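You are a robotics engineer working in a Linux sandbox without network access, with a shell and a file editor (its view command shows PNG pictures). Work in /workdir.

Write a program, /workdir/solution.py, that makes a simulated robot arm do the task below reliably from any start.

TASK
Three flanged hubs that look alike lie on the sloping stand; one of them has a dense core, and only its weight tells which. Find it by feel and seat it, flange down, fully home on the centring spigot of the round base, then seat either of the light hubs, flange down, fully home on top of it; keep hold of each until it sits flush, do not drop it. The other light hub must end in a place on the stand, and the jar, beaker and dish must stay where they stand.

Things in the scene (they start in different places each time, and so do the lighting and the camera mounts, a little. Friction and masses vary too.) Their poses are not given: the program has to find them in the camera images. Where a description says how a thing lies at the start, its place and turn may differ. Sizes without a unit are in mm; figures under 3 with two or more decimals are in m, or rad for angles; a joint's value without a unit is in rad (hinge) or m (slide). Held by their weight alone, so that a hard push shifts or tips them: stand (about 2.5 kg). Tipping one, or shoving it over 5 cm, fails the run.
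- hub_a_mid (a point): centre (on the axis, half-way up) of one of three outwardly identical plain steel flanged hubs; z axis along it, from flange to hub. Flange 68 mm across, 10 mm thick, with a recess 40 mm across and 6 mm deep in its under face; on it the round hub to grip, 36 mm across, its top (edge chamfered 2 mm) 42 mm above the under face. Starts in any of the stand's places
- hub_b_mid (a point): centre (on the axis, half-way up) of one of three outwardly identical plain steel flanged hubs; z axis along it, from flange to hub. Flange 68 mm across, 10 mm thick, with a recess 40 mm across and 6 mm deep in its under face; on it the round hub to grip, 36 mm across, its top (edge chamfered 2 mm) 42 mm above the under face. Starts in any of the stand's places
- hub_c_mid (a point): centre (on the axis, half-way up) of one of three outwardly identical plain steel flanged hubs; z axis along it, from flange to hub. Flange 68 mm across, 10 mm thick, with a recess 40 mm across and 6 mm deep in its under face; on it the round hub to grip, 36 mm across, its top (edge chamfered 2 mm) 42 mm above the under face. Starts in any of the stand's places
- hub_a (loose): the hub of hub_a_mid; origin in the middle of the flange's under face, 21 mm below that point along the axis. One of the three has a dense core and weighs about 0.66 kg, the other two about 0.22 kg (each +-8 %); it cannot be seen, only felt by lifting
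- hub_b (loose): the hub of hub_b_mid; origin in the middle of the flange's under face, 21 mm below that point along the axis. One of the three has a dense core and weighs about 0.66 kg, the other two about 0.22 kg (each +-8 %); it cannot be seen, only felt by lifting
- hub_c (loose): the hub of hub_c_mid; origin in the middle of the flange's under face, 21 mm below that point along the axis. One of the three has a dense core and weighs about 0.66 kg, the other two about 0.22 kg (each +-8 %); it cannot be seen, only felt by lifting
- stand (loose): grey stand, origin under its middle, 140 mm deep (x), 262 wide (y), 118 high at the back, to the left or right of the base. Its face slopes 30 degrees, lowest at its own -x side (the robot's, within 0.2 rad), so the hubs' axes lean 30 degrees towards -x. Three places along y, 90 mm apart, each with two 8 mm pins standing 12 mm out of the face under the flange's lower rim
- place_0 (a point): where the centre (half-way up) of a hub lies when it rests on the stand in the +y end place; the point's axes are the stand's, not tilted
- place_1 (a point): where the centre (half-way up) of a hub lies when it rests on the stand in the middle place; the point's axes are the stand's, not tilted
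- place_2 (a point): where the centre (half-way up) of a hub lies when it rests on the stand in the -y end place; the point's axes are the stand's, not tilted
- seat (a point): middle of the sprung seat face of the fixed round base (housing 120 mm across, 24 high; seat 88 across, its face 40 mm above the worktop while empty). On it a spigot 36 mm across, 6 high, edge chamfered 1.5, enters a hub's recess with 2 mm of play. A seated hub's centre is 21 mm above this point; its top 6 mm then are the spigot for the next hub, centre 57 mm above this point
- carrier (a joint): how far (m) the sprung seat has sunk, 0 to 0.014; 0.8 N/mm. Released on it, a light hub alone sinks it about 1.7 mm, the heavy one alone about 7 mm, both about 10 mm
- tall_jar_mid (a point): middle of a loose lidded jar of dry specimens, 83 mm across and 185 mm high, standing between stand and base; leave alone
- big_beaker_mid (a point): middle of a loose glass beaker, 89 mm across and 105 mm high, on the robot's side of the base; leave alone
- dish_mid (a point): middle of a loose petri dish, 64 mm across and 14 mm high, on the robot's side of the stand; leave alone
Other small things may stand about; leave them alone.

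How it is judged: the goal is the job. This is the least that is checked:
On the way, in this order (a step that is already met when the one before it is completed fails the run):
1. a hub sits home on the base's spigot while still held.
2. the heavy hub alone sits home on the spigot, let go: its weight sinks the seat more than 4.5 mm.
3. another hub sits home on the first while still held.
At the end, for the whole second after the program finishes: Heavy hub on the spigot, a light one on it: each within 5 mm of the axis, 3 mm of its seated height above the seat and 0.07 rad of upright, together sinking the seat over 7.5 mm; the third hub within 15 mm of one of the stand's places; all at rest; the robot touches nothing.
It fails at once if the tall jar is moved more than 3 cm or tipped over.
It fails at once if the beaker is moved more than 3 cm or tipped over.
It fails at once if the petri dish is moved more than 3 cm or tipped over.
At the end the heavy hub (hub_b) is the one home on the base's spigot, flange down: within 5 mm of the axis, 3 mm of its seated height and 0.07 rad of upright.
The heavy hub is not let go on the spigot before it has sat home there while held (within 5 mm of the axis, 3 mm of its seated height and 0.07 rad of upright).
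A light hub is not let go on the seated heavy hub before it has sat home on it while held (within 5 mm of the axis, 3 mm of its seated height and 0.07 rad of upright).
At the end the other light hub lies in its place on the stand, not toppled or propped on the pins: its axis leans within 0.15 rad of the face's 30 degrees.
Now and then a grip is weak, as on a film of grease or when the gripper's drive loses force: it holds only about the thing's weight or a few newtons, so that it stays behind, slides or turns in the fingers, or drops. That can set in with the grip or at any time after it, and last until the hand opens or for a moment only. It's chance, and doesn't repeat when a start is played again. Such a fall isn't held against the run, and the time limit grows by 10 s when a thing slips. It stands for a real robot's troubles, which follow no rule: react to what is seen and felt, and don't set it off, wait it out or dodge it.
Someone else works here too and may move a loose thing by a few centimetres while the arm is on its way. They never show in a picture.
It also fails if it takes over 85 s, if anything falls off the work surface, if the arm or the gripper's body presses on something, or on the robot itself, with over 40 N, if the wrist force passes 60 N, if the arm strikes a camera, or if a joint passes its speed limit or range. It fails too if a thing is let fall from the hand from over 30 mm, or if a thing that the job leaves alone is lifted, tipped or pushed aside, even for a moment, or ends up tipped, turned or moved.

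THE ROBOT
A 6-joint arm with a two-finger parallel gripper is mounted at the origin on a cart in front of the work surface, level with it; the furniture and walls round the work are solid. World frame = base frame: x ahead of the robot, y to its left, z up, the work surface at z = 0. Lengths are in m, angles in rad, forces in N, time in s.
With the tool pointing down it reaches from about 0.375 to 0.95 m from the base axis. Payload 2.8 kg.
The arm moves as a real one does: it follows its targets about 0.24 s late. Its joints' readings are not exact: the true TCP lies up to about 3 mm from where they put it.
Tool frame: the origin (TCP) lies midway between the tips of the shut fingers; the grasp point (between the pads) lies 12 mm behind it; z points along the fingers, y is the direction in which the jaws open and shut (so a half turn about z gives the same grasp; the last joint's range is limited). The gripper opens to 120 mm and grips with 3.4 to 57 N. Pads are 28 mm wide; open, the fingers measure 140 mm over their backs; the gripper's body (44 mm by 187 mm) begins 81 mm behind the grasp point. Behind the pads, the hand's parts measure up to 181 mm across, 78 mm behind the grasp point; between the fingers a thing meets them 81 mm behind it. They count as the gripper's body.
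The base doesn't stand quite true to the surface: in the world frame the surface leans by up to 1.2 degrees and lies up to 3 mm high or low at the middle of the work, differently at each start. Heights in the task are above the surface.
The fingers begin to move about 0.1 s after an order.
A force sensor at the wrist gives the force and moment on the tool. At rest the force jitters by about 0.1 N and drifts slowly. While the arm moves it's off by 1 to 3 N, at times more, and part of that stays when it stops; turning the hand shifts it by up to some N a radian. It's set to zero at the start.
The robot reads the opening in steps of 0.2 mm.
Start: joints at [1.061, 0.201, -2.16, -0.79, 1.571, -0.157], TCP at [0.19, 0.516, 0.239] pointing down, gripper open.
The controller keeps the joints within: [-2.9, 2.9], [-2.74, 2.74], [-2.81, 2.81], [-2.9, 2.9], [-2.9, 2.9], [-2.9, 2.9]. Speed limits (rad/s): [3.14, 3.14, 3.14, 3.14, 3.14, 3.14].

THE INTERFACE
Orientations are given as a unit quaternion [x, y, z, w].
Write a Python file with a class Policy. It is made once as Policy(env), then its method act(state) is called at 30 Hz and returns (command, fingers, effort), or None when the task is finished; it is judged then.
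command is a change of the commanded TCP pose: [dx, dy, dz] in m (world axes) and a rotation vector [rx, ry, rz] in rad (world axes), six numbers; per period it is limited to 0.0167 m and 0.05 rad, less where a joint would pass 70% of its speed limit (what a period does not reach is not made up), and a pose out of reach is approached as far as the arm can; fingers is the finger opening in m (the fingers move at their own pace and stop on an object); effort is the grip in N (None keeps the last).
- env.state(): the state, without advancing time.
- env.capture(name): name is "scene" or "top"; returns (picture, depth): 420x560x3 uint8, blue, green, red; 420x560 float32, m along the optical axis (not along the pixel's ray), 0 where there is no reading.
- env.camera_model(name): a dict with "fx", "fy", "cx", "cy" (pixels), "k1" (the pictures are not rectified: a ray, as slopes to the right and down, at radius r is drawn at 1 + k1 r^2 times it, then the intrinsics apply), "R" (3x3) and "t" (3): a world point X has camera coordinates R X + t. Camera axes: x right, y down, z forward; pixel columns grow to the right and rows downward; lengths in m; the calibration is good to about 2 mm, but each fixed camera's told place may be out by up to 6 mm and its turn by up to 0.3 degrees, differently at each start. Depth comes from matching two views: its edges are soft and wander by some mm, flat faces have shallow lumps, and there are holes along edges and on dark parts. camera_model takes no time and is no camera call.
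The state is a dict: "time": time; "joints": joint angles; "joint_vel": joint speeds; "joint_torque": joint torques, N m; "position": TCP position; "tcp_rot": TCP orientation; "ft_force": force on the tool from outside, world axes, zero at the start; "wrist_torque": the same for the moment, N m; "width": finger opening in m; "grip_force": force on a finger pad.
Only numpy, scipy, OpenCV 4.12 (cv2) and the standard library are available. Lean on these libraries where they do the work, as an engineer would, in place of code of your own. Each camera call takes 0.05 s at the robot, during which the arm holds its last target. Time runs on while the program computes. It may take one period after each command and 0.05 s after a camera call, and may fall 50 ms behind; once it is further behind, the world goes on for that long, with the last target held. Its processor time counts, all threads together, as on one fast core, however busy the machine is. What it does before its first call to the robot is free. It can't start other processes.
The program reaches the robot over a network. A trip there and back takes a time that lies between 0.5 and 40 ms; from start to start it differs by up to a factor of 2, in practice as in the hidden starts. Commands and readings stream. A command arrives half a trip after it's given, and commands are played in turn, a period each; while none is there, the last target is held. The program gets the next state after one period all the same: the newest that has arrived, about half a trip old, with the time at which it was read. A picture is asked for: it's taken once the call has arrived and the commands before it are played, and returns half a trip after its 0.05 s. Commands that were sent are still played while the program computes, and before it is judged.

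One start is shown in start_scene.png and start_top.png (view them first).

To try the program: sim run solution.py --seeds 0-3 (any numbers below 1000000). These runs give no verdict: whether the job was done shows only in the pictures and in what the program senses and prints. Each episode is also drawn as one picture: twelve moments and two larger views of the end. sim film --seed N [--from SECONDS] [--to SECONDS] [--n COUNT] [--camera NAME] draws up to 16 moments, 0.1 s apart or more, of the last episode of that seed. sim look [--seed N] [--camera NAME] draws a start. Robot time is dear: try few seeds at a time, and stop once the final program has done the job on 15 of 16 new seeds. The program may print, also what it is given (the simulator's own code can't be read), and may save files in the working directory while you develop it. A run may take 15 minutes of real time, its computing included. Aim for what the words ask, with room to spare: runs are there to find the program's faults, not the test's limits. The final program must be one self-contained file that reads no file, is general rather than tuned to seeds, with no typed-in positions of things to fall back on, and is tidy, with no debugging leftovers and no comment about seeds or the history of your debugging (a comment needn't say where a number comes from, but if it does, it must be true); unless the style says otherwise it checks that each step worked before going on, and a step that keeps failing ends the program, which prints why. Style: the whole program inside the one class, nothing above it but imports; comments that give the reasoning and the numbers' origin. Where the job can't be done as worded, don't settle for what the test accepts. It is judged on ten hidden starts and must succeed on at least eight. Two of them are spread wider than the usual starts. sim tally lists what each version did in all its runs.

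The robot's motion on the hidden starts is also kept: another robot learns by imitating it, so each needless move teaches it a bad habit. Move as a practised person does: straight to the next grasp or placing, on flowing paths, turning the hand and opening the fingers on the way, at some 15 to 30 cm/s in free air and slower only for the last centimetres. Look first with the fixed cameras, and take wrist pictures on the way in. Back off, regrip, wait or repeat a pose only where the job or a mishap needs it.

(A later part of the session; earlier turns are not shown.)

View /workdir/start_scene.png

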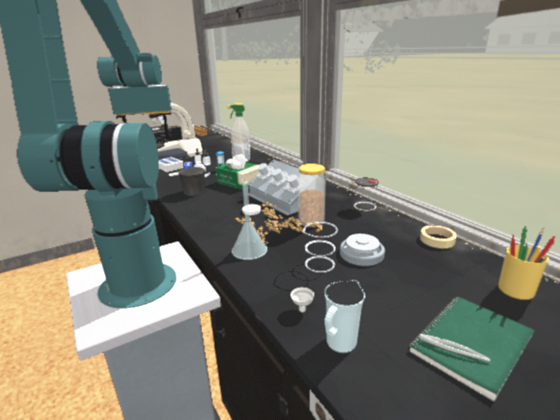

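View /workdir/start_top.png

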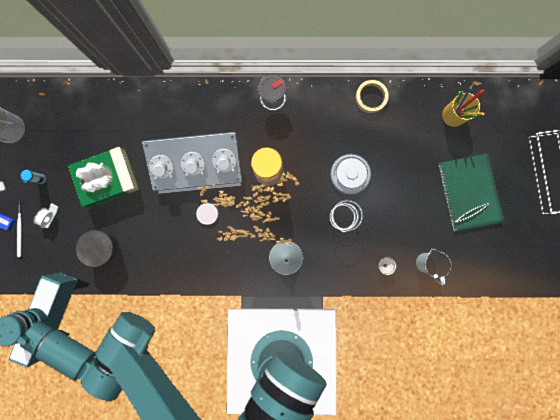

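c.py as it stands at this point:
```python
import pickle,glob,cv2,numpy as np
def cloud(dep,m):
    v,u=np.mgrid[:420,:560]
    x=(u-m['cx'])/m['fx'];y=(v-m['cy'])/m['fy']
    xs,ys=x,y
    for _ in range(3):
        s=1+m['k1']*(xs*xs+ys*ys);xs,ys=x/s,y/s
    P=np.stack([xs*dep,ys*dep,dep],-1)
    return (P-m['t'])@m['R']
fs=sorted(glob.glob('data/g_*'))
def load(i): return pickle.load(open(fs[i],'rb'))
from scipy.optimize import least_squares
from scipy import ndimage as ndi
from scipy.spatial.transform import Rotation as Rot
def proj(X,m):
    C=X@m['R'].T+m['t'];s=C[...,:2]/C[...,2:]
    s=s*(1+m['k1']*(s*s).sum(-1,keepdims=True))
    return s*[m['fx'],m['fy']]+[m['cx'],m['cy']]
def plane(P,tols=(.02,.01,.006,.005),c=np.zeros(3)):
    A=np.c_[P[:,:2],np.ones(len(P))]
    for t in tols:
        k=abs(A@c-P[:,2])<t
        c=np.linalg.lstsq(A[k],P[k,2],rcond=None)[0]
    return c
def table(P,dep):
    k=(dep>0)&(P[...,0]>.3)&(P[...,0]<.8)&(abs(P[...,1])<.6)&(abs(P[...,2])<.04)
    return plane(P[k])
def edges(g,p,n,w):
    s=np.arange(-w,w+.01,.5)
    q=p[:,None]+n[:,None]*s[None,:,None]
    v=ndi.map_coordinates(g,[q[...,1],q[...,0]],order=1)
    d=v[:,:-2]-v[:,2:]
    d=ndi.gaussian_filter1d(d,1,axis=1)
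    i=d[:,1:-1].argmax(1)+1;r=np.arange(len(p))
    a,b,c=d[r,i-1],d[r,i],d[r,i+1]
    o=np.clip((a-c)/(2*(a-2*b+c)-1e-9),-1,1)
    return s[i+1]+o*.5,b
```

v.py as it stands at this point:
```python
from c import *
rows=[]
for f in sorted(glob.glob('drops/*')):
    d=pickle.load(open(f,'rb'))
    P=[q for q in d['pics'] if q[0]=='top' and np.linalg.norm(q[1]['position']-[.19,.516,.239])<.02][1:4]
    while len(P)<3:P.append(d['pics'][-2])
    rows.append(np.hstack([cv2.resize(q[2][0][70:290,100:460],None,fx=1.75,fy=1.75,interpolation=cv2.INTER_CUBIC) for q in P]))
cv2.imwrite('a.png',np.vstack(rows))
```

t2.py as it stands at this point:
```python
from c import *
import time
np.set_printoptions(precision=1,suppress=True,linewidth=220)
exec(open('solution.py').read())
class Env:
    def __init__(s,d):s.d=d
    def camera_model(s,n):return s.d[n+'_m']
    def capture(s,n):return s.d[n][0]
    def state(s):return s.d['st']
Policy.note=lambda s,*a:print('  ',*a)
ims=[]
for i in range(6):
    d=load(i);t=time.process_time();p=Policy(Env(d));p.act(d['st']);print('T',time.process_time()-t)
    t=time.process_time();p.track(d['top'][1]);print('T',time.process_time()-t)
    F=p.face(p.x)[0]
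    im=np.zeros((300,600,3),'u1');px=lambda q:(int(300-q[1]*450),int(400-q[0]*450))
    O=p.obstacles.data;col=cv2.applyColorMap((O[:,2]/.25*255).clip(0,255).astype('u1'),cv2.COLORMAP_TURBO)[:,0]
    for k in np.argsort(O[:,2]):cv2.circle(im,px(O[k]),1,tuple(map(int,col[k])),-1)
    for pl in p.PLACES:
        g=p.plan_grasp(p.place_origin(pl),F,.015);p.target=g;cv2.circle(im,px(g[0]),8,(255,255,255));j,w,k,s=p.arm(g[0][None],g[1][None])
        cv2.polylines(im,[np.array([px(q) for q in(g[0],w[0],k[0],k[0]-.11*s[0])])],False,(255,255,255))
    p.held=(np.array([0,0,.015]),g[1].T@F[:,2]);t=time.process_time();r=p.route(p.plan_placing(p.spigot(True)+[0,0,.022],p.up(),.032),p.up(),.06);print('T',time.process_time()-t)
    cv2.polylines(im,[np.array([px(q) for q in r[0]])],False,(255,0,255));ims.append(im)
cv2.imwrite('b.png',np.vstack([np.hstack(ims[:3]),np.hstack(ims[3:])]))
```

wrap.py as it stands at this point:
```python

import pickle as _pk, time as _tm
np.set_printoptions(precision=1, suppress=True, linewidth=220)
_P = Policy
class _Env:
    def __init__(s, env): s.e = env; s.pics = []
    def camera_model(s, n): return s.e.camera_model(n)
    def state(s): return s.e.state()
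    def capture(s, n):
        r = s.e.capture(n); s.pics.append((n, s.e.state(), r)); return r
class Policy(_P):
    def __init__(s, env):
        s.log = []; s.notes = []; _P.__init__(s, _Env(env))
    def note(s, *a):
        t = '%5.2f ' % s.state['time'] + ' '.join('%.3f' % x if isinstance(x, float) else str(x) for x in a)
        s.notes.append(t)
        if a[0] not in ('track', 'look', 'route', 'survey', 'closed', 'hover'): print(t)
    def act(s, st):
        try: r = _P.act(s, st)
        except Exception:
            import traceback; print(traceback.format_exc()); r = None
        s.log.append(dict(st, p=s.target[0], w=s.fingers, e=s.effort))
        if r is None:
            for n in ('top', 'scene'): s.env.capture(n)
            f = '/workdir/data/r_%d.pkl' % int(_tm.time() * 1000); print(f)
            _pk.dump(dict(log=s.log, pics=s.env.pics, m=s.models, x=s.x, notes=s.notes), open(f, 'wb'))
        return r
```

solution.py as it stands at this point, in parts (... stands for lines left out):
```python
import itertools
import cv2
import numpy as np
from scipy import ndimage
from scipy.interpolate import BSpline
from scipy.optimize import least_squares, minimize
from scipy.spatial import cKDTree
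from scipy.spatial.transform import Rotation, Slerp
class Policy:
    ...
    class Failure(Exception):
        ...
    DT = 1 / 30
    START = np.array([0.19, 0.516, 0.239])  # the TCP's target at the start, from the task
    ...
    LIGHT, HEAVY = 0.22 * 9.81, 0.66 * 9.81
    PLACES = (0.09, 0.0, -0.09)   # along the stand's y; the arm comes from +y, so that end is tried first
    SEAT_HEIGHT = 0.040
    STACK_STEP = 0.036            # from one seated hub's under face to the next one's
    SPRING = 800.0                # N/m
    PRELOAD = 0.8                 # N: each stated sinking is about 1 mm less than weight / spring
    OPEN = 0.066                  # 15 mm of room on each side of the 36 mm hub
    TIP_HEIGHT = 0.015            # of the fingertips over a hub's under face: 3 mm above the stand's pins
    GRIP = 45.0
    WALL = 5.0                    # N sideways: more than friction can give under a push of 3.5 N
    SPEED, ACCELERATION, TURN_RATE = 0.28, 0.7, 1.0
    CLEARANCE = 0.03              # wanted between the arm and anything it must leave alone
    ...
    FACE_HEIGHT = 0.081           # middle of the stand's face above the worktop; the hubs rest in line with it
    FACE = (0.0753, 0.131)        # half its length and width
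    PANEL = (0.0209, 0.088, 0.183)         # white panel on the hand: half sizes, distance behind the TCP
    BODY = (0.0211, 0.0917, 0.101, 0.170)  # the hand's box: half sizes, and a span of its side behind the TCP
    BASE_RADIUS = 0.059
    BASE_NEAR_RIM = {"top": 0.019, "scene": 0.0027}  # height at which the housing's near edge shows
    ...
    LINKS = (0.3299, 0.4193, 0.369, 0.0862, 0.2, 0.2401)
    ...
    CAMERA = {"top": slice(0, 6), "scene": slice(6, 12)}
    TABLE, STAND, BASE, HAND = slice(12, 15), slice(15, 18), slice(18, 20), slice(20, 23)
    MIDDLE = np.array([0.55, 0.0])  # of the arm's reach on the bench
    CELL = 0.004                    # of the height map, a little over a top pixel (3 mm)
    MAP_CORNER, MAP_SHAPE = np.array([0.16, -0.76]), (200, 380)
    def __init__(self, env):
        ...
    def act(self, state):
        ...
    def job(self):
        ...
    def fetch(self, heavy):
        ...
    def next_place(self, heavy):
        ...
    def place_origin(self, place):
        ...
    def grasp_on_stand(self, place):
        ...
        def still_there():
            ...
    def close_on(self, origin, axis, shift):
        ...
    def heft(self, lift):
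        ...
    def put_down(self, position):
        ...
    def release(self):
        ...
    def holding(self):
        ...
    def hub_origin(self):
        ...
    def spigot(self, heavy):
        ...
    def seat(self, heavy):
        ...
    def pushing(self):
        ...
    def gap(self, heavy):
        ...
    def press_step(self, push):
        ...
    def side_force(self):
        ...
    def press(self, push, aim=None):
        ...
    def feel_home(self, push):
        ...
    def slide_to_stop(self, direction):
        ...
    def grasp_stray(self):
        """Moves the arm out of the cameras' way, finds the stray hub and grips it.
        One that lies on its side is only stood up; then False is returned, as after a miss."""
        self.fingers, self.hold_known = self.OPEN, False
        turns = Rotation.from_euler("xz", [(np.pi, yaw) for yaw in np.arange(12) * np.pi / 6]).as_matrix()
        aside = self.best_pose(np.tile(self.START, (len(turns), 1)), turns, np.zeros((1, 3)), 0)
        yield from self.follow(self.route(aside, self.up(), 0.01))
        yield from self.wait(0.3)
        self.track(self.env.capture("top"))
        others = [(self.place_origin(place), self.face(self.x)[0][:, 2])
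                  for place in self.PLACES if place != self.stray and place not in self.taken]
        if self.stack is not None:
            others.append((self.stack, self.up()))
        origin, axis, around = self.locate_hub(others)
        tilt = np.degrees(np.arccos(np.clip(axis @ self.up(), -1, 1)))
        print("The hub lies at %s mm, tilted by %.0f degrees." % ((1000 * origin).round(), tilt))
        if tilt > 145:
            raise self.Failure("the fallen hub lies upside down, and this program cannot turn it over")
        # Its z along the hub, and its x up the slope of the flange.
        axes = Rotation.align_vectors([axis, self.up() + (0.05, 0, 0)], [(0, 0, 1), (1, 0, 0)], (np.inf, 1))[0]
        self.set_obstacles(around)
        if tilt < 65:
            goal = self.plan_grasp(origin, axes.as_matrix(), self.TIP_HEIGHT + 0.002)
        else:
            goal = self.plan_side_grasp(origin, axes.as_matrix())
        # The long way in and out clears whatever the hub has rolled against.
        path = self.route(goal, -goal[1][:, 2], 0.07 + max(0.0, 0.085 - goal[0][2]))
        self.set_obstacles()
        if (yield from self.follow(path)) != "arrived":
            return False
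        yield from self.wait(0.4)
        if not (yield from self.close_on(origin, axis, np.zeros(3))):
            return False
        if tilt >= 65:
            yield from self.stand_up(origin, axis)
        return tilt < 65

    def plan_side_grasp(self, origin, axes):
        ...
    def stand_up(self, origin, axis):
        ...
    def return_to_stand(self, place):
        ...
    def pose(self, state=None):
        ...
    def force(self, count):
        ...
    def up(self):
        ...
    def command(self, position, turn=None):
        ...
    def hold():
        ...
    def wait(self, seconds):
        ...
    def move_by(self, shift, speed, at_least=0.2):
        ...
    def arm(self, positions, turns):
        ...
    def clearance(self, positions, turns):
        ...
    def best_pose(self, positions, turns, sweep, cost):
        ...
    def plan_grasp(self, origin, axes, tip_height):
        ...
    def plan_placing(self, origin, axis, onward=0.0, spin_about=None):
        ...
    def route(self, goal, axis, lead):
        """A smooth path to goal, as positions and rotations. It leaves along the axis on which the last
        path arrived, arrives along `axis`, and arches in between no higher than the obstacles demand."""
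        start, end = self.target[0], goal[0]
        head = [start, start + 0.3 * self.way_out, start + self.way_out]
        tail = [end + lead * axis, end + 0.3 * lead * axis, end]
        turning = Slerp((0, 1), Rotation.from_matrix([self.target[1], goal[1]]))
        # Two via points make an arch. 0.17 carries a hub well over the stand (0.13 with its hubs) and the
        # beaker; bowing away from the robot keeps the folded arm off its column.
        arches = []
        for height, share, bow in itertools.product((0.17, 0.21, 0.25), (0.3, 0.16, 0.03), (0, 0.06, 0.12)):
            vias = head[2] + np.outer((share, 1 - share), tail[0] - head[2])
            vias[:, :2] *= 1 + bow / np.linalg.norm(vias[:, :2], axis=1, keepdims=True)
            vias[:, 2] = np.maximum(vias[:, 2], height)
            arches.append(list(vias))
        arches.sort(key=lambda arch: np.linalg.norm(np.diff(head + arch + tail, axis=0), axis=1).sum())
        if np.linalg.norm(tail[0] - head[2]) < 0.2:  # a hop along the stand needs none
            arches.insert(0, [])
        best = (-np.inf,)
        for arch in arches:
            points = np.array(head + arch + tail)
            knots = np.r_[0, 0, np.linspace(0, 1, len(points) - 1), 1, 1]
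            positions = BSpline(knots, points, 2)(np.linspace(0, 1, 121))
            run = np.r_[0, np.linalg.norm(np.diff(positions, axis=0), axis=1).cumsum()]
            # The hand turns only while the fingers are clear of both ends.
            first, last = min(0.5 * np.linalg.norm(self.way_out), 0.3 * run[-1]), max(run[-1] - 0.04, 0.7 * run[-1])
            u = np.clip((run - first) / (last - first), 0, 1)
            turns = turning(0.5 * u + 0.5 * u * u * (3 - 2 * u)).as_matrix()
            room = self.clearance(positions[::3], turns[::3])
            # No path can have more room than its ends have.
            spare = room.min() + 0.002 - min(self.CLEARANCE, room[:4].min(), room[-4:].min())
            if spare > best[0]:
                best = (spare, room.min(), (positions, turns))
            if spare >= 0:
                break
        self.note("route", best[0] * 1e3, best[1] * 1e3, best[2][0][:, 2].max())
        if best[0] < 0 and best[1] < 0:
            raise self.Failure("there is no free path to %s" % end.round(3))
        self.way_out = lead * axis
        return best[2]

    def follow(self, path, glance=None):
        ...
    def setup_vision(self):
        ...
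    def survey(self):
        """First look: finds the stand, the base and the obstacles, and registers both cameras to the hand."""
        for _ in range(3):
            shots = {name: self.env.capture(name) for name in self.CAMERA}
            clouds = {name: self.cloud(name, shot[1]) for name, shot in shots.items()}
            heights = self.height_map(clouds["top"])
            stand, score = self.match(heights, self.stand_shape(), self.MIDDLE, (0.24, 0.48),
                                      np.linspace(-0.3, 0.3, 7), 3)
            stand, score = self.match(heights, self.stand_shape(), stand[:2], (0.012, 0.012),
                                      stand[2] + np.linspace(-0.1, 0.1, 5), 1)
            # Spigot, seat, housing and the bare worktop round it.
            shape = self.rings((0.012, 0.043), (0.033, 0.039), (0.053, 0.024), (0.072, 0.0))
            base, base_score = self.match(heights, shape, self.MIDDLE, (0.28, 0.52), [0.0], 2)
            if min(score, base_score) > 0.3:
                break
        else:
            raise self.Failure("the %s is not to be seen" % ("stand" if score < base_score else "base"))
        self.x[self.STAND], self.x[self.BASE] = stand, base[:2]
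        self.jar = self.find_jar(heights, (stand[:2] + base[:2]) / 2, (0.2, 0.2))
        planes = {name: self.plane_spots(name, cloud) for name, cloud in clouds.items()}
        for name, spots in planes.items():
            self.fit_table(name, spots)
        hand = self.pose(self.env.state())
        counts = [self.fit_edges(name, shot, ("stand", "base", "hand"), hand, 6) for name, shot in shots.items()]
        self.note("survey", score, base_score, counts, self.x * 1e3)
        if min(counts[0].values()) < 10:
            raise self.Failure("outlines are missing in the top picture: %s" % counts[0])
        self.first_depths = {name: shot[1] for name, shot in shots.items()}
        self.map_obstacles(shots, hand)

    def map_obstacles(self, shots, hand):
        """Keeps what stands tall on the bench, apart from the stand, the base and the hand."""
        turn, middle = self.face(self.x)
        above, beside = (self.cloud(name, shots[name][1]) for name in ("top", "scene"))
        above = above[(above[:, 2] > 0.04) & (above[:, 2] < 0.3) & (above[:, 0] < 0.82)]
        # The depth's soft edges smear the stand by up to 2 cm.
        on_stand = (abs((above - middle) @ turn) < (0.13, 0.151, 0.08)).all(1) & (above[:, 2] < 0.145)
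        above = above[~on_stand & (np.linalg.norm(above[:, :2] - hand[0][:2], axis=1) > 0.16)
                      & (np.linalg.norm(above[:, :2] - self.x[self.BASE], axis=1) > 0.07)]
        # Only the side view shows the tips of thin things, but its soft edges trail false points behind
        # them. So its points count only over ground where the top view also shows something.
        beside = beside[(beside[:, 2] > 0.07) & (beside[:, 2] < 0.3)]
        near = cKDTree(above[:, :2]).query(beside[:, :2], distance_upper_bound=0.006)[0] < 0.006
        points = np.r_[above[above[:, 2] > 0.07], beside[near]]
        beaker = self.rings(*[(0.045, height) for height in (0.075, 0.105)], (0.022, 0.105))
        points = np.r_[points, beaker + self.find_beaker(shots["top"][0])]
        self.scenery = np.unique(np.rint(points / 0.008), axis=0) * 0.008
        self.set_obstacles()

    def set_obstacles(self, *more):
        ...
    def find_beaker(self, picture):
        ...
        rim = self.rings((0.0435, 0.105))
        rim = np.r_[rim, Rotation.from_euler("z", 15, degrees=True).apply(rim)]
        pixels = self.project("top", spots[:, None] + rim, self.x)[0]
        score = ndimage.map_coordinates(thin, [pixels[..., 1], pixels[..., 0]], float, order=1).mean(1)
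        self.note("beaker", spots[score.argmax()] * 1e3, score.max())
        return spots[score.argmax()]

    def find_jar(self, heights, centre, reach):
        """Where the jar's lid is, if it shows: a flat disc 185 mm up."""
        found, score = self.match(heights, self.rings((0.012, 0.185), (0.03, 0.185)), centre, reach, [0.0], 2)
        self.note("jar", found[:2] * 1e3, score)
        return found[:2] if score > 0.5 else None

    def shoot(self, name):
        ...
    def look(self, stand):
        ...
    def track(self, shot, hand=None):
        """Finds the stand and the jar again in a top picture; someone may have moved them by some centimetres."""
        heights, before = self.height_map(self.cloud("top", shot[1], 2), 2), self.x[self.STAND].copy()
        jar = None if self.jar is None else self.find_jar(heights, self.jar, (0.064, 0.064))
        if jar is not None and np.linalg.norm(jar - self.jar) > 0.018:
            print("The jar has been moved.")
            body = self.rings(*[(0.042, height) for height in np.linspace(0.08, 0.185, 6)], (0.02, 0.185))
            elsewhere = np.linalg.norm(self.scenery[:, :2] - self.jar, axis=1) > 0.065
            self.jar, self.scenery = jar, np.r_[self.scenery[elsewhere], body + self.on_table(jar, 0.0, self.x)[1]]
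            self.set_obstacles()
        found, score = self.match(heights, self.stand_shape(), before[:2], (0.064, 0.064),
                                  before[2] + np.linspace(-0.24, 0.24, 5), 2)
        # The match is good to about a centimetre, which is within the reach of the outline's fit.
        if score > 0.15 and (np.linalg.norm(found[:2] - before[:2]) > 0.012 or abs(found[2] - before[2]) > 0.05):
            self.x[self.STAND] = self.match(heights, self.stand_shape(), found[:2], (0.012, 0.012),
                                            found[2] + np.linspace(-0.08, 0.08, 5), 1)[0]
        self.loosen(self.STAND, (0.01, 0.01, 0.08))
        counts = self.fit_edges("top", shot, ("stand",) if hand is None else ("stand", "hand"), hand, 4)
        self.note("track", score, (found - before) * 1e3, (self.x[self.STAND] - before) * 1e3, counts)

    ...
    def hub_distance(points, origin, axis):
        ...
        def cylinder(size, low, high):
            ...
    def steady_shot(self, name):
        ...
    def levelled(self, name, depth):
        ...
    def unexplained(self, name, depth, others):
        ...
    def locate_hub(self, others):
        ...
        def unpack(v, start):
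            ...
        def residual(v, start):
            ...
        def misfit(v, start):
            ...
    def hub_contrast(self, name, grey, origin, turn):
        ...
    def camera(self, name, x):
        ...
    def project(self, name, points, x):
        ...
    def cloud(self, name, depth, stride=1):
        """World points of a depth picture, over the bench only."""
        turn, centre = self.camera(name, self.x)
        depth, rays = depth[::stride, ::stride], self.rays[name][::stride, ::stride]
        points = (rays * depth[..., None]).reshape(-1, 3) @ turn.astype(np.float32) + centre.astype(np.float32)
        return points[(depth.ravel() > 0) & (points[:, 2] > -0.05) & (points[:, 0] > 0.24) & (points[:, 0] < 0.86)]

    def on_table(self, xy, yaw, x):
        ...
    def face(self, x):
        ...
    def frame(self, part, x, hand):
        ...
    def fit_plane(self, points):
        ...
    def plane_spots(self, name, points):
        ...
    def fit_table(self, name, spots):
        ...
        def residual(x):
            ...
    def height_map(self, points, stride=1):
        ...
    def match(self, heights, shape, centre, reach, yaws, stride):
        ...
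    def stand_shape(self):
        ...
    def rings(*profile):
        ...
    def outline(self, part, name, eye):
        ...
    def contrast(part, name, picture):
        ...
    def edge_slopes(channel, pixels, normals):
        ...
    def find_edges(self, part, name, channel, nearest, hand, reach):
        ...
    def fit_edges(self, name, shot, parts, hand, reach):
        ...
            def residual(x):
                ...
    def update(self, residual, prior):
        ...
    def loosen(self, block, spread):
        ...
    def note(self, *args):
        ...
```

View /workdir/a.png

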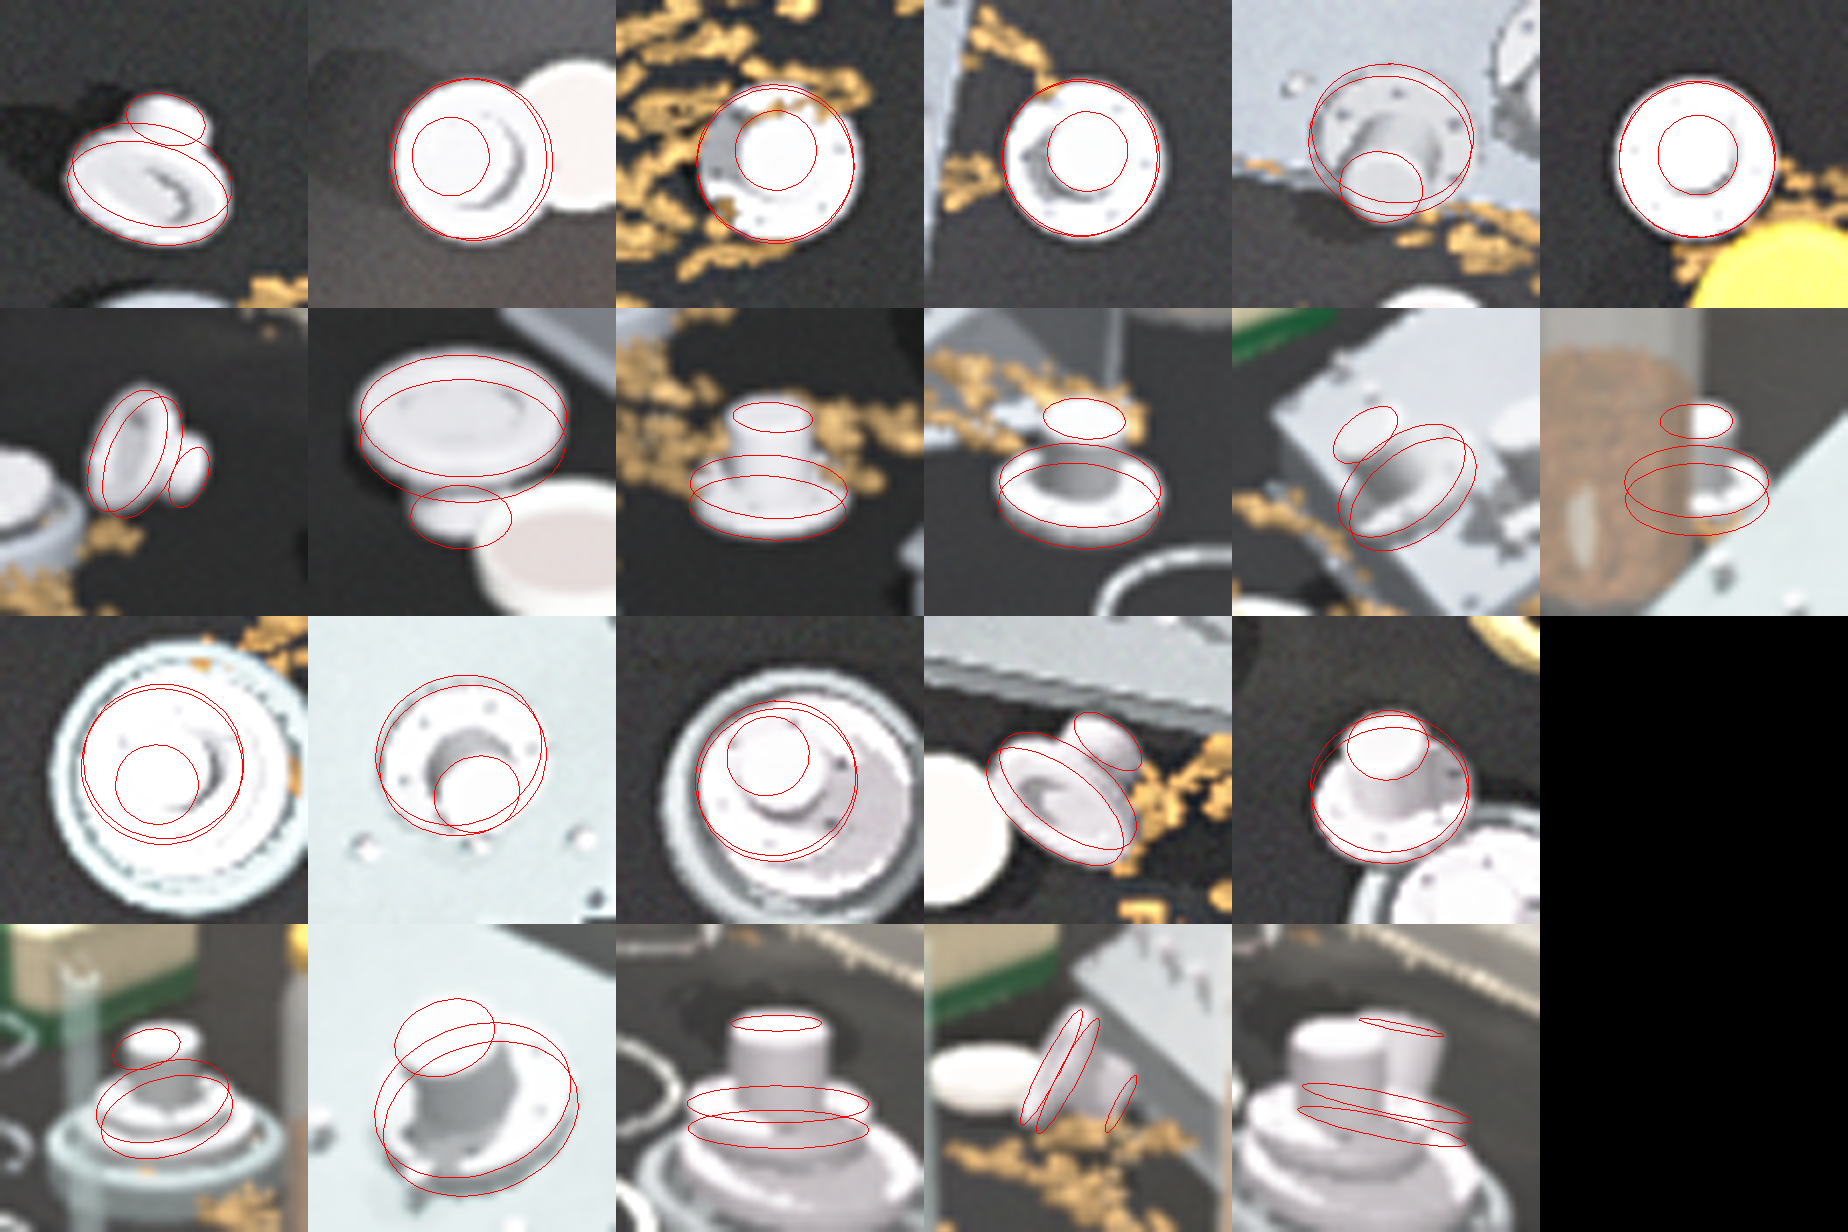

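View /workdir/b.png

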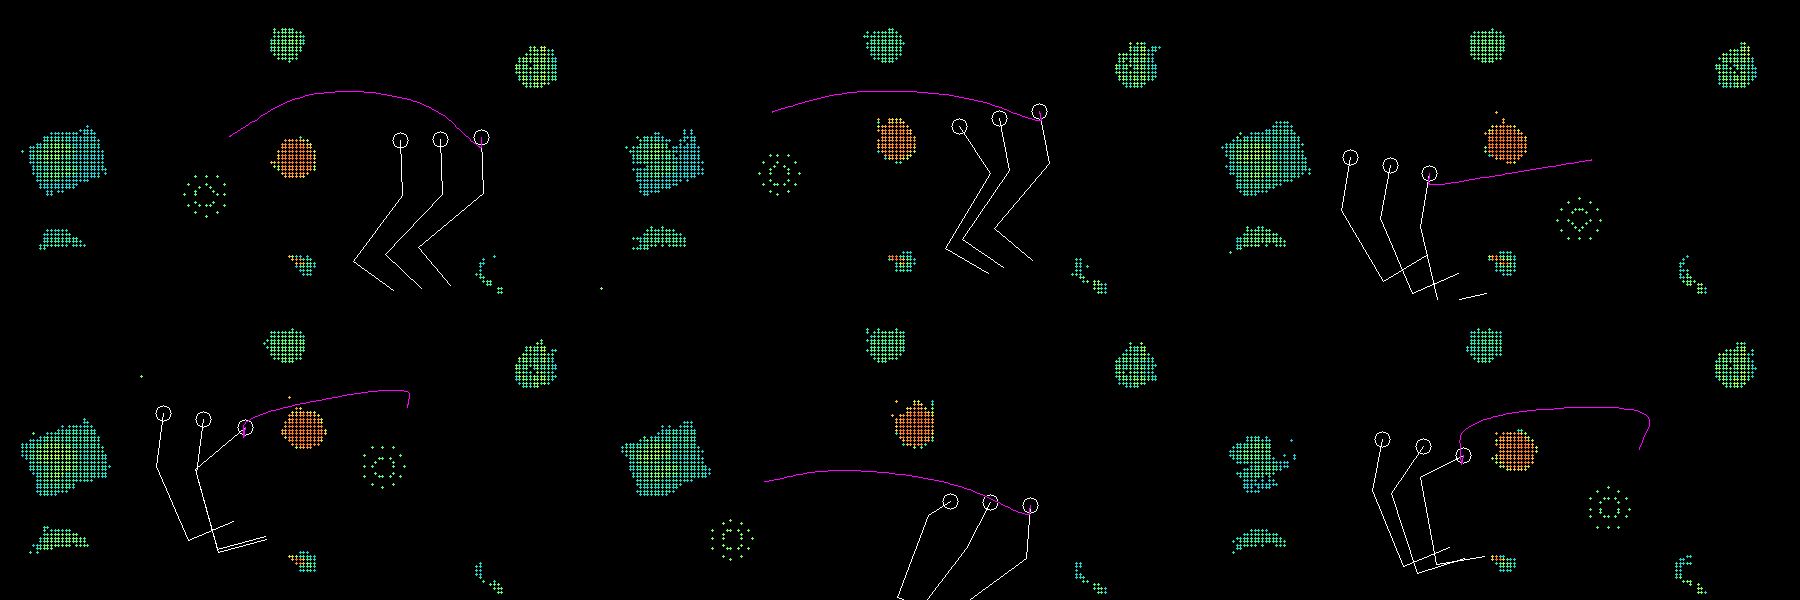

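```bash
cd /workdir; cat > v.py <<'E'
from c import *
np.set_printoptions(precision=0,suppress=True,linewidth=200)
for f in sorted(glob.glob('data/r_*')):
    d=pickle.load(open(f,'rb'));T=d['pics'][0][2][1];S=d['pics'][1][2][1]
    A=cloud(T,d['m']['top'])[T>0];B=cloud(S,d['m']['scene'])[S>0]
    k=np.hypot(A[:,0]-.3,A[:,1])<.05;a=A[k&(A[:,2]>.07)];b=B[(np.hypot(B[:,0]-.3,B[:,1])<.05)&(B[:,2]>.165)&(B[:,2]<.3)]
    w=B[(abs(B[:,1])<.4)&(B[:,2]>.12)&(B[:,2]<.45)&(B[:,0]>.78)]
    print(len(a),len(a) and (a.mean(0)*1e3,a[:,2].max().round(3)),len(b),len(b) and (b.min(0)*1e3,np.median(b,0)*1e3,b.max(0)*1e3),'wall',np.percentile(w[:,0],[.5,5,50])*1e3)
    P=[l for l in d['notes'] if 'track' in l];
E
python3 v.py
```

```text
134 (array([300.,  -1.,  82.]), np.float64(0.106)) 29 (array([309.,  -9., 165.]), array([317.,   1., 177.]), array([323.,  25., 197.])) wall [860. 876. 895.]
165 (array([313., -12.,  85.]), np.float64(0.107)) 18 (array([301.,  -9., 167.]), array([305.,   3., 189.]), array([313.,  13., 198.])) wall [844. 859. 880.]
96 (array([301., -17.,  82.]), np.float64(0.099)) 8 (array([305.,  -3., 169.]), array([309.,   2., 173.]), array([313.,   6., 184.])) wall [849. 869. 884.]
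195 (array([311.,  -9.,  88.]), np.float64(0.126)) 9 (array([307., -11., 169.]), array([309.,  -5., 190.]), array([310.,  -2., 201.])) wall [856. 871. 891.]
0 0 0 0 wall [856. 874. 892.]
132 (array([306., -12.,  83.]), np.float64(0.111)) 32 (array([308.,  -6., 165.]), array([313.,   3., 184.]), array([324.,  26., 203.])) wall [859. 879. 895.]
53 (array([300.,  -7.,  82.]), np.float64(0.109)) 20 (array([303.,  -4., 166.]), array([309.,   3., 178.]), array([318.,  17., 198.])) wall [854. 874. 889.]
97 (array([307.,  -9.,  85.]), np.float64(0.126)) 14 (array([302., -10., 167.]), array([306.,  -2., 181.]), array([314.,  20., 189.])) wall [850. 867. 886.]
159 (array([305., -13.,  83.]), np.float64(0.102)) 26 (array([307.,  -9., 168.]), array([314.,   1., 181.]), array([329.,  27., 202.])) wall [861. 879. 896.]
0 0 0 0 wall [855. 873. 889.]
72 (array([304.,  -7.,  80.]), np.float64(0.103)) 25 (array([308., -10., 166.]), array([313.,  -0., 187.]), array([331.,  23., 205.])) wall [862. 878. 896.]
95 (array([299., -12.,  83.]), np.float64(0.107)) 15 (array([300.,  -9., 165.]), array([303.,   1., 172.]), array([309.,   9., 192.])) wall [846. 863. 881.]
```

```bash
cd /workdir; python3 - <<'E'
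s=open('solution.py').read()
def rep(a,b,new):
    global s
    i=s.index(a);j=s.index(b,i);s=s[:i]+new+s[j:]
def sub(a,b):
    global s
    assert a in s,a
    s=s.replace(a,b)
rep("        # Only the side view shows","        beaker = self.rings",'''        # Only the side view shows the tips of thin things, but its soft edges trail false points behind
        # them. So its points count only near ground where the top view shows something, and are moved onto it.
        wall = beside[(beside[:, 0] > 0.83) & (beside[:, 2] > 0.07) & (beside[:, 2] < 0.45)][::5]
        beside = beside[(beside[:, 2] > 0.07) & (beside[:, 2] < 0.3)]
        distance, index = cKDTree(above[:, :2]).query(beside[:, :2], distance_upper_bound=0.016)
        near = distance < 0.016
        points = np.r_[above[above[:, 2] > 0.07], np.c_[above[index[near], :2], beside[near, 2]], wall]
''')
sub("(points[:, 0] < 0.86)]","(points[:, 0] < 0.92)]")
sub('"""World points of a depth picture, over the bench only."""','"""World points of a depth picture, from the bench\'s front edge to the wall behind it."""')
sub("itertools.product((0.17, 0.21, 0.25), (0.3, 0.16, 0.03), (0, 0.06, 0.12)):","itertools.product((0.17, 0.22, 0.27), (0.3, 0.17, 0.05), (0, 0.06, 0.12)):")
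sub("            arches.append(list(vias))\n        arches.sort(key=lambda arch: np.linalg.norm(np.diff(head + arch + tail, axis=0), axis=1).sum())",
"""            length = np.linalg.norm(np.diff([head[2], *vias, tail[0]], axis=0), axis=1).sum()
            arches.append((length + 0.5 * bow, list(vias)))
        arches = [vias for _, vias in sorted(arches, key=lambda arch: arch[0])]""")
sub("def find_jar(self, heights, centre, reach):","def find_jar(self, heights, centre, reach, least_score):")
sub("if score > 0.5 else None","if score > least_score else None")
sub("(0.2, 0.2))","(0.2, 0.2), 0.3)");sub("self.jar, (0.064, 0.064))","self.jar, (0.064, 0.064), 0.55)")
sub('''        tilt = np.degrees(np.arccos(np.clip(axis''','''        if np.linalg.norm(origin[:2] - self.x[self.BASE]) < 0.015 and axis @ self.up() > 0.9:
            # Steel on steel shows its tilt badly, but this near the spigot a hub lies almost flat.
            origin, axis = origin + 0.025 * (axis - self.up()), self.up()
        tilt = np.degrees(np.arccos(np.clip(axis''')
open('solution.py','w').write(s)
E
sed -i "s/('track', 'look', 'route', 'survey', 'closed', 'hover')/('track', 'look', 'route', 'survey', 'closed', 'hover', 'jar', 'beaker', 'plan')/" wrap.py
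cat > inj.py <<'E'
import random
_Q = Policy
class Policy(_Q):
    mode = None; done = False
    def survey(s):
        _Q.survey(s)
        s.mode = random.choice(MODES); print('MODE', s.mode)
        if 'stand' in s.mode:
            a = random.uniform(0, 6.3); s.x[s.STAND] += (.035*np.cos(a), .035*np.sin(a), random.uniform(-.1,.1))
    def seat(s, heavy):
        a = random.uniform(0, 6.3)
        if 'miss' in s.mode:
            s.held = (s.held[0] + .006*np.array([np.cos(a), np.sin(a), 0]), s.held[1]); print('miss', a)
        if 'tilt' in s.mode:
            R = Rotation.from_rotvec([0, random.choice([-.2,.2]), 0]); g = np.array([0,0,-.012])
            s.held = (g + R.apply(s.held[0]-g), R.apply(s.held[1]))
        g = _Q.seat(s, heavy); k = 0
        at = random.randint(12, 75) if 'drop' in s.mode and not s.done and (not heavy or random.random() < .5) else -99
        while True:
            try: c = next(g)
            except StopIteration as e: return e.value
            k += 1
            if k == at: s.fingers = .0375; s.done = True; s.note('DROP', heavy, s.pose()[0]*1e3)
            if k == at + 9: s.fingers = 0
            yield c
E
OMP_NUM_THREADS=1 python3 t2.py | grep  "plan\|route"
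(cat solution.py wrap.py; echo "MODES=['stand miss']"; cat inj.py) > dev2.py;  sim run dev2.py --seeds 30-31 | grep -v drawn
(cat solution.py wrap.py; echo "MODES=['stand tilt']"; cat inj.py) > dev2.py;  sim run dev2.py --seeds 32-33 | grep -v drawn
```

```text
   plan 0 0.3964953314325829 57.813470760989475 [-0.6 -2.3 -2.2]
   route 5.864064845409113 33.86406484540911 0.23900000000000005
   plan 0 0.39597187648480614 57.826895219303076 [-0.6 -2.3 -2.2]
   plan 0 0.0 60.0 [-0.8 -2.1 -2.3]
   plan 0 0.0 60.0 [-0.9 -2.  -2.4]
   plan 11 0.3141592653589792 32.65974964464151 [ 0.1 -2.1 -1.5]
   route 5.228787792346277 33.228787792346274 0.27
   plan 48 1.0035143175875214 56.94660526719217 [-0.5 -2.2 -2.3]
   route 0.48907569513573224 28.48907569513573 0.27
   plan 48 1.0022786022458647 56.60601705002563 [-0.5 -2.2 -2.3]
   plan 0 0.12566370614359168 60.0 [-0.6 -2.1 -2.3]
   plan 0 0.0 60.0 [-0.7 -2.  -2.4]
   plan 12 0.4126389017633416 29.585292356483095 [ 0.3 -1.8 -1.7]
   route 11.48128323697823 39.48128323697823 0.21999999999999997
   plan 0 0.32374370193194396 60.0 [ 0.5 -2.2 -0.9]
   route 32.0 60.0 0.23900000000000005
   plan 0 0.32288393711156943 60.0 [ 0.5 -2.2 -0.9]
   plan 0 0.0 40.90093009353321 [ 0.4 -2.3 -1. ]
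   plan 0 0.13229525395537303 29.118031640297513 [ 0.2 -2.5 -1.2]
   plan 9 0.4417200992792184 33.57990592603685 [-0.5 -2.2 -1.4]
   route 2.0000000000000018 29.11803164029754 0.27
   plan 0 0.3347665776006133 58.734471019761905 [ 0.4 -2.  -1.1]
   route 30.73447101976192 58.73447101976192 0.23900000000000005
   plan 0 0.33402583472359065 58.820182238045184 [ 0.4 -2.  -1.1]
   plan 0 0.0 37.92965587064601 [ 0.3 -2.1 -1.2]
   plan 72 1.2985249634837812 39.963106320599934 [ 0.3 -2.2 -1.1]
   plan 9 0.44172009927921824 41.20184054712138 [-0.3 -1.7 -1.2]
   route 9.236595740701404 37.236595740701404 0.27
   plan 92 2.6058607520867008 35.4229183389883 [-0.4 -2.6 -0.8]
   route 0.42071836410280394 28.420718364102804 0.23900000000000005
   plan 92 2.607088370665977 35.64183568730552 [-0.4 -2.6 -0.8]
   plan 47 1.6829179816406128 27.587518498836644 [-0.6 -2.6 -1.8]
   plan 0 0.20093535142598476 60.0 [-0.9 -2.5 -2.3]
   plan 11 0.31415926535897915 37.738094884439214 [ 0.4 -2.2 -1.1]
   route 0.6986122905867989 28.698612290586794 0.16999999999999998
   plan 0 0.325528072222753 60.0 [ 0.4 -2.2 -1.1]
   route 32.0 60.0 0.23900000000000005
   plan 0 0.3244394011610135 60.0 [ 0.4 -2.2 -1.1]
   plan 24 0.6627463021156715 29.910107864174794 [ 0.3 -2.3 -1.1]
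   plan 94 1.9850210507048132 42.75252564035972 [ 0.2 -2.3 -0.6]
   plan 11 0.31415926535897937 43.13998110943241 [-0.5 -1.9 -1.3]
   route 3.088989303117837 31.088989303117835 0.27
seed 30: ran (52.13 s, 0.6 s of it while the program computed)
  peaks (forces smoothed over 0.04 s; joint_speed as a share of its limit): {'wrist_N': 23.93, 'joint_speed': 0.52}
  printed:
    MODE stand miss
     2.34 glance [-28.3   8.1  -0.4]
    The stand has been moved; following it.
     2.79 glance [-0.1  0.   0. ]
     3.71 at grasp [0.3 0.1 0.5] [-1.4  0.4  1.1]
     4.64 weighed [ 0.7  0.1 -2.2] 2.158
     6.08 glance [-0.  -0.1 -0. ]
     6.99 at grasp [ 0.2  0.1 -0.4] [-1.1 -0.2  1.1]
     7.99 weighed [ 0.  -0.2 -6. ] 6.475
    miss 4.548024130418215
    12.62 pressed [ 0.4 -0.5 -1.3] 5.502 [-1.9  1.8  6.2]
    The hub's height (+6 mm) does not prove it home; feeling for the spigot.
    15.49 wall 5.733 [-0.9  0.5 -0. ]
    17.89 stops [[ 0.   0.   0. ]
     [-4.  -1.6 -3.2]
     [-4.5  2.2 -2. ]]
    19.23 felt [-5.9 -0.5 -7.9] -0.286 [-1.6  3.   6.8]
    21.76 glance [-0.  -0.1 -0. ]
    22.68 at grasp [-0.1  0.5 -0.4] [-0.6 -0.3  1.7]
    23.61 weighed [ 0.3 -0.  -2.3] 2.158
    miss 1.7544010123816631
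    27.68 pressed [ 1.1 -1.5  1.7] 6.636 [-1.6  0.5  4. ]
    The hub's height (+7 mm) does not prove it home; feeling for the spigot.
    38.74 wall 19.929 [ 0.6 -0.8  0. ]
    46.24 wall 7.333 [-0.7 -0.7 -0. ]
    48.58 stops [[ 0.   0.   0. ]
     [-1.4 -7.8 -1.3]
     [-6.8 -6.9 -2.9]]
    49.64 felt [12.3 -4.3 -6.6] -2.437 [-2.  -0.3  3.4]
    Done: both hubs are seated.
    /workdir/data/r_1799225037892.pkl
seed 31: ran (42.3 s, 0.34 s of it while the program computed)
  peaks (forces smoothed over 0.04 s; joint_speed as a share of its limit): {'wrist_N': 12.51, 'joint_speed': 0.33}
  printed:
    MODE stand miss
     3.74 glance [-19.2  29.   -0. ]
    The stand has been moved; following it.
     4.22 glance [-0.1  0.1  0.1]
     5.14 at grasp [-1.4  0.2  3.3] [-1.7 -0.8  0.4]
     5.94 weighed [-0.3  0.  -2.8] 2.158
     7.38 glance [-0.  0.  0.]
     8.29 at grasp [-0.   0.2 -0.1] [-1.2  0.   1.1]
     9.28 weighed [ 0.7  0.4 -6.5] 6.475
    miss 3.3166874946949805
    14.02 pressed [ 0.4  0.6 -1.1] 5.997 [0.  0.7 6.5]
    The hub's height (+6 mm) does not prove it home; feeling for the spigot.
    20.82 wall 1.333 [-1.   0.1 -0. ]
    22.75 stops [[ 0.   0.   0. ]
     [-4.  -2.4 -1.1]
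     [-4.6 -0.8  1.5]]
    24.08 felt [-2.3  0.8 -7. ] 0.940 [-1.3  2.8  7.1]
    26.55 glance [0.1 0.  0. ]
    27.47 at grasp [0.2 0.1 0.5] [-1.1 -1.2  1.7]
    28.40 weighed [ 0.5 -0.  -2.1] 2.158
    miss 0.7144666210986647
    33.30 pressed [1.  0.4 2.4] 7.094 [-2.1 -0.7  3.7]
    The hub's height (+7 mm) does not prove it home; feeling for the spigot.
    37.30 wall 2.667 [-0.9  0.4 -0. ]
    38.90 stops [[ 0.   0.   0. ]
     [-2.1 -1.5  0.2]
     [-3.3  4.2  1.4]]
    39.80 felt [ 3.8  5.1 -2.6] 1.866 [-2.3  0.7  3.6]
    Done: both hubs are seated.
    /workdir/data/r_1799224998559.pkl
2 run
seed 32: ran (44.91 s, 0.54 s of it while the program computed)
  peaks (forces smoothed over 0.04 s; joint_speed as a share of its limit): {'wrist_N': 26.36, 'joint_speed': 0.55}
  printed:
    MODE stand tilt
     3.67 glance [ 37.7 -18.7   0.3]
    The stand has been moved; following it.
     5.29 glance [-0.4  0.1  0. ]
     6.22 at grasp [-1.  -0.4  1.7] [-0.9 -0.   1.6]
     7.13 weighed [ 0.5  0.  -2.9] 2.158
     8.57 glance [0.1 0.1 0. ]
     9.50 at grasp [0.3 0.  0.3] [-1.4  0.1  0.9]
    10.48 weighed [ 0.3 -0.2 -2.5] 2.158
    11.92 glance [0.1 0.  0. ]
    12.84 at grasp [ 0.4  0.4 -0.1] [-1.3  0.2  1. ]
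    13.87 weighed [ 0.  -0.3 -6.5] 6.475
    18.65 pressed [0.3 0.7 1.5] 8.895 [-2.2 -0.6  6.7]
    The hub's height (+9 mm) does not prove it home; feeling for the spigot.
    21.28 wall 3.733 [ 1.  -0.2  0. ]
    23.15 stops [[ 0.   0.   0. ]
     [ 3.   2.5 -0.4]
     [ 4.9  0.1 -1.8]]
    24.65 felt [ 2.6  1.2 -6. ] 0.739 [ 3.2 -0.8  6.3]
    27.32 glance [ 0.3 -0.1 -0. ]
    28.24 at grasp [-0.1 -0.2  0.4] [-1.2  0.4  1.6]
    29.23 weighed [ 0.1 -0.2 -2.1] 2.158
    34.10 pressed [1.8 1.5 5. ] 9.426 [-2.  -1.   3.5]
    The hub's height (+9 mm) does not prove it home; feeling for the spigot.
    39.70 wall 4.267 [1. 0. 0.]
    41.37 stops [[ 0.   0.   0. ]
     [ 1.9  1.  -1.1]
     [ 8.1 -1.2  0.2]]
    42.20 felt [ 2.2 -2.8 -6.4] -1.634 [ 1.4 -0.1  3.8]
    Done: both hubs are seated.
    /workdir/data/r_1799225285306.pkl
seed 33: ran (52.27 s, 0.29 s of it while the program computed)
  peaks (forces smoothed over 0.04 s; joint_speed as a share of its limit): {'wrist_N': 12.08, 'joint_speed': 0.34}
  printed:
    MODE stand tilt
     3.72 glance [-35.3 -11.5   0.9]
    The stand has been moved; following it.
     4.20 glance [-0.   0.   0.1]
     5.12 at grasp [0.6 1.4 0.9] [-1.2 -0.3  1.1]
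     6.02 weighed [ 0.1 -0.2 -2.1] 2.158
     7.45 glance [-0.1  0.2  0. ]
     8.37 at grasp [ 0.2  0.2 -0.2] [-1.3 -0.4  1.1]
     9.30 weighed [-0.4 -0.1 -2.6] 2.158
    10.73 glance [-0.1  0.3  0. ]
    11.64 at grasp [ 0.5  0.4 -0.6] [-1.5 -0.1  0.8]
    12.68 weighed [ 0.3  0.1 -6.6] 6.475
    17.53 pressed [1.  0.1 2.4] 9.383 [-2.7 -0.8  6.4]
    The hub's height (+9 mm) does not prove it home; feeling for the spigot.
    24.93 wall 6.800 [-1. -0.  0.]
    26.90 stops [[ 0.   0.   0. ]
     [-1.5 -0.6 -0.8]
     [-4.1  1.7  1.2]]
    29.50 felt [ 0.4 -0.1 -7.2] 0.152 [2.2 1.9 6.7]
    32.10 glance [ 0.2 -0.   0. ]
    33.02 at grasp [ 0.2 -1.   0.3] [-1.4 -0.6  1.7]
    33.94 weighed [-0.3 -0.2 -2.2] 2.158
    38.84 pressed [1.4 0.7 5.7] 9.628 [-2.7 -0.7  3.2]
    The hub's height (+10 mm) does not prove it home; feeling for the spigot.
    41.11 wall 1.200 [-0.2 -1.   0. ]
    46.34 wall 10.804 [-0.2  1.  -0. ]
    48.64 stops [[ 0.   0.   0. ]
     [-3.5  2.5  0.4]
     [ 0.1  8.6 -1.4]]
    49.81 felt [-1.7 -6.3 -4.1] 0.903 [0.  2.8 4.1]
    Done: both hubs are seated.
    /workdir/data/r_1799225325175.pkl
2 run
```

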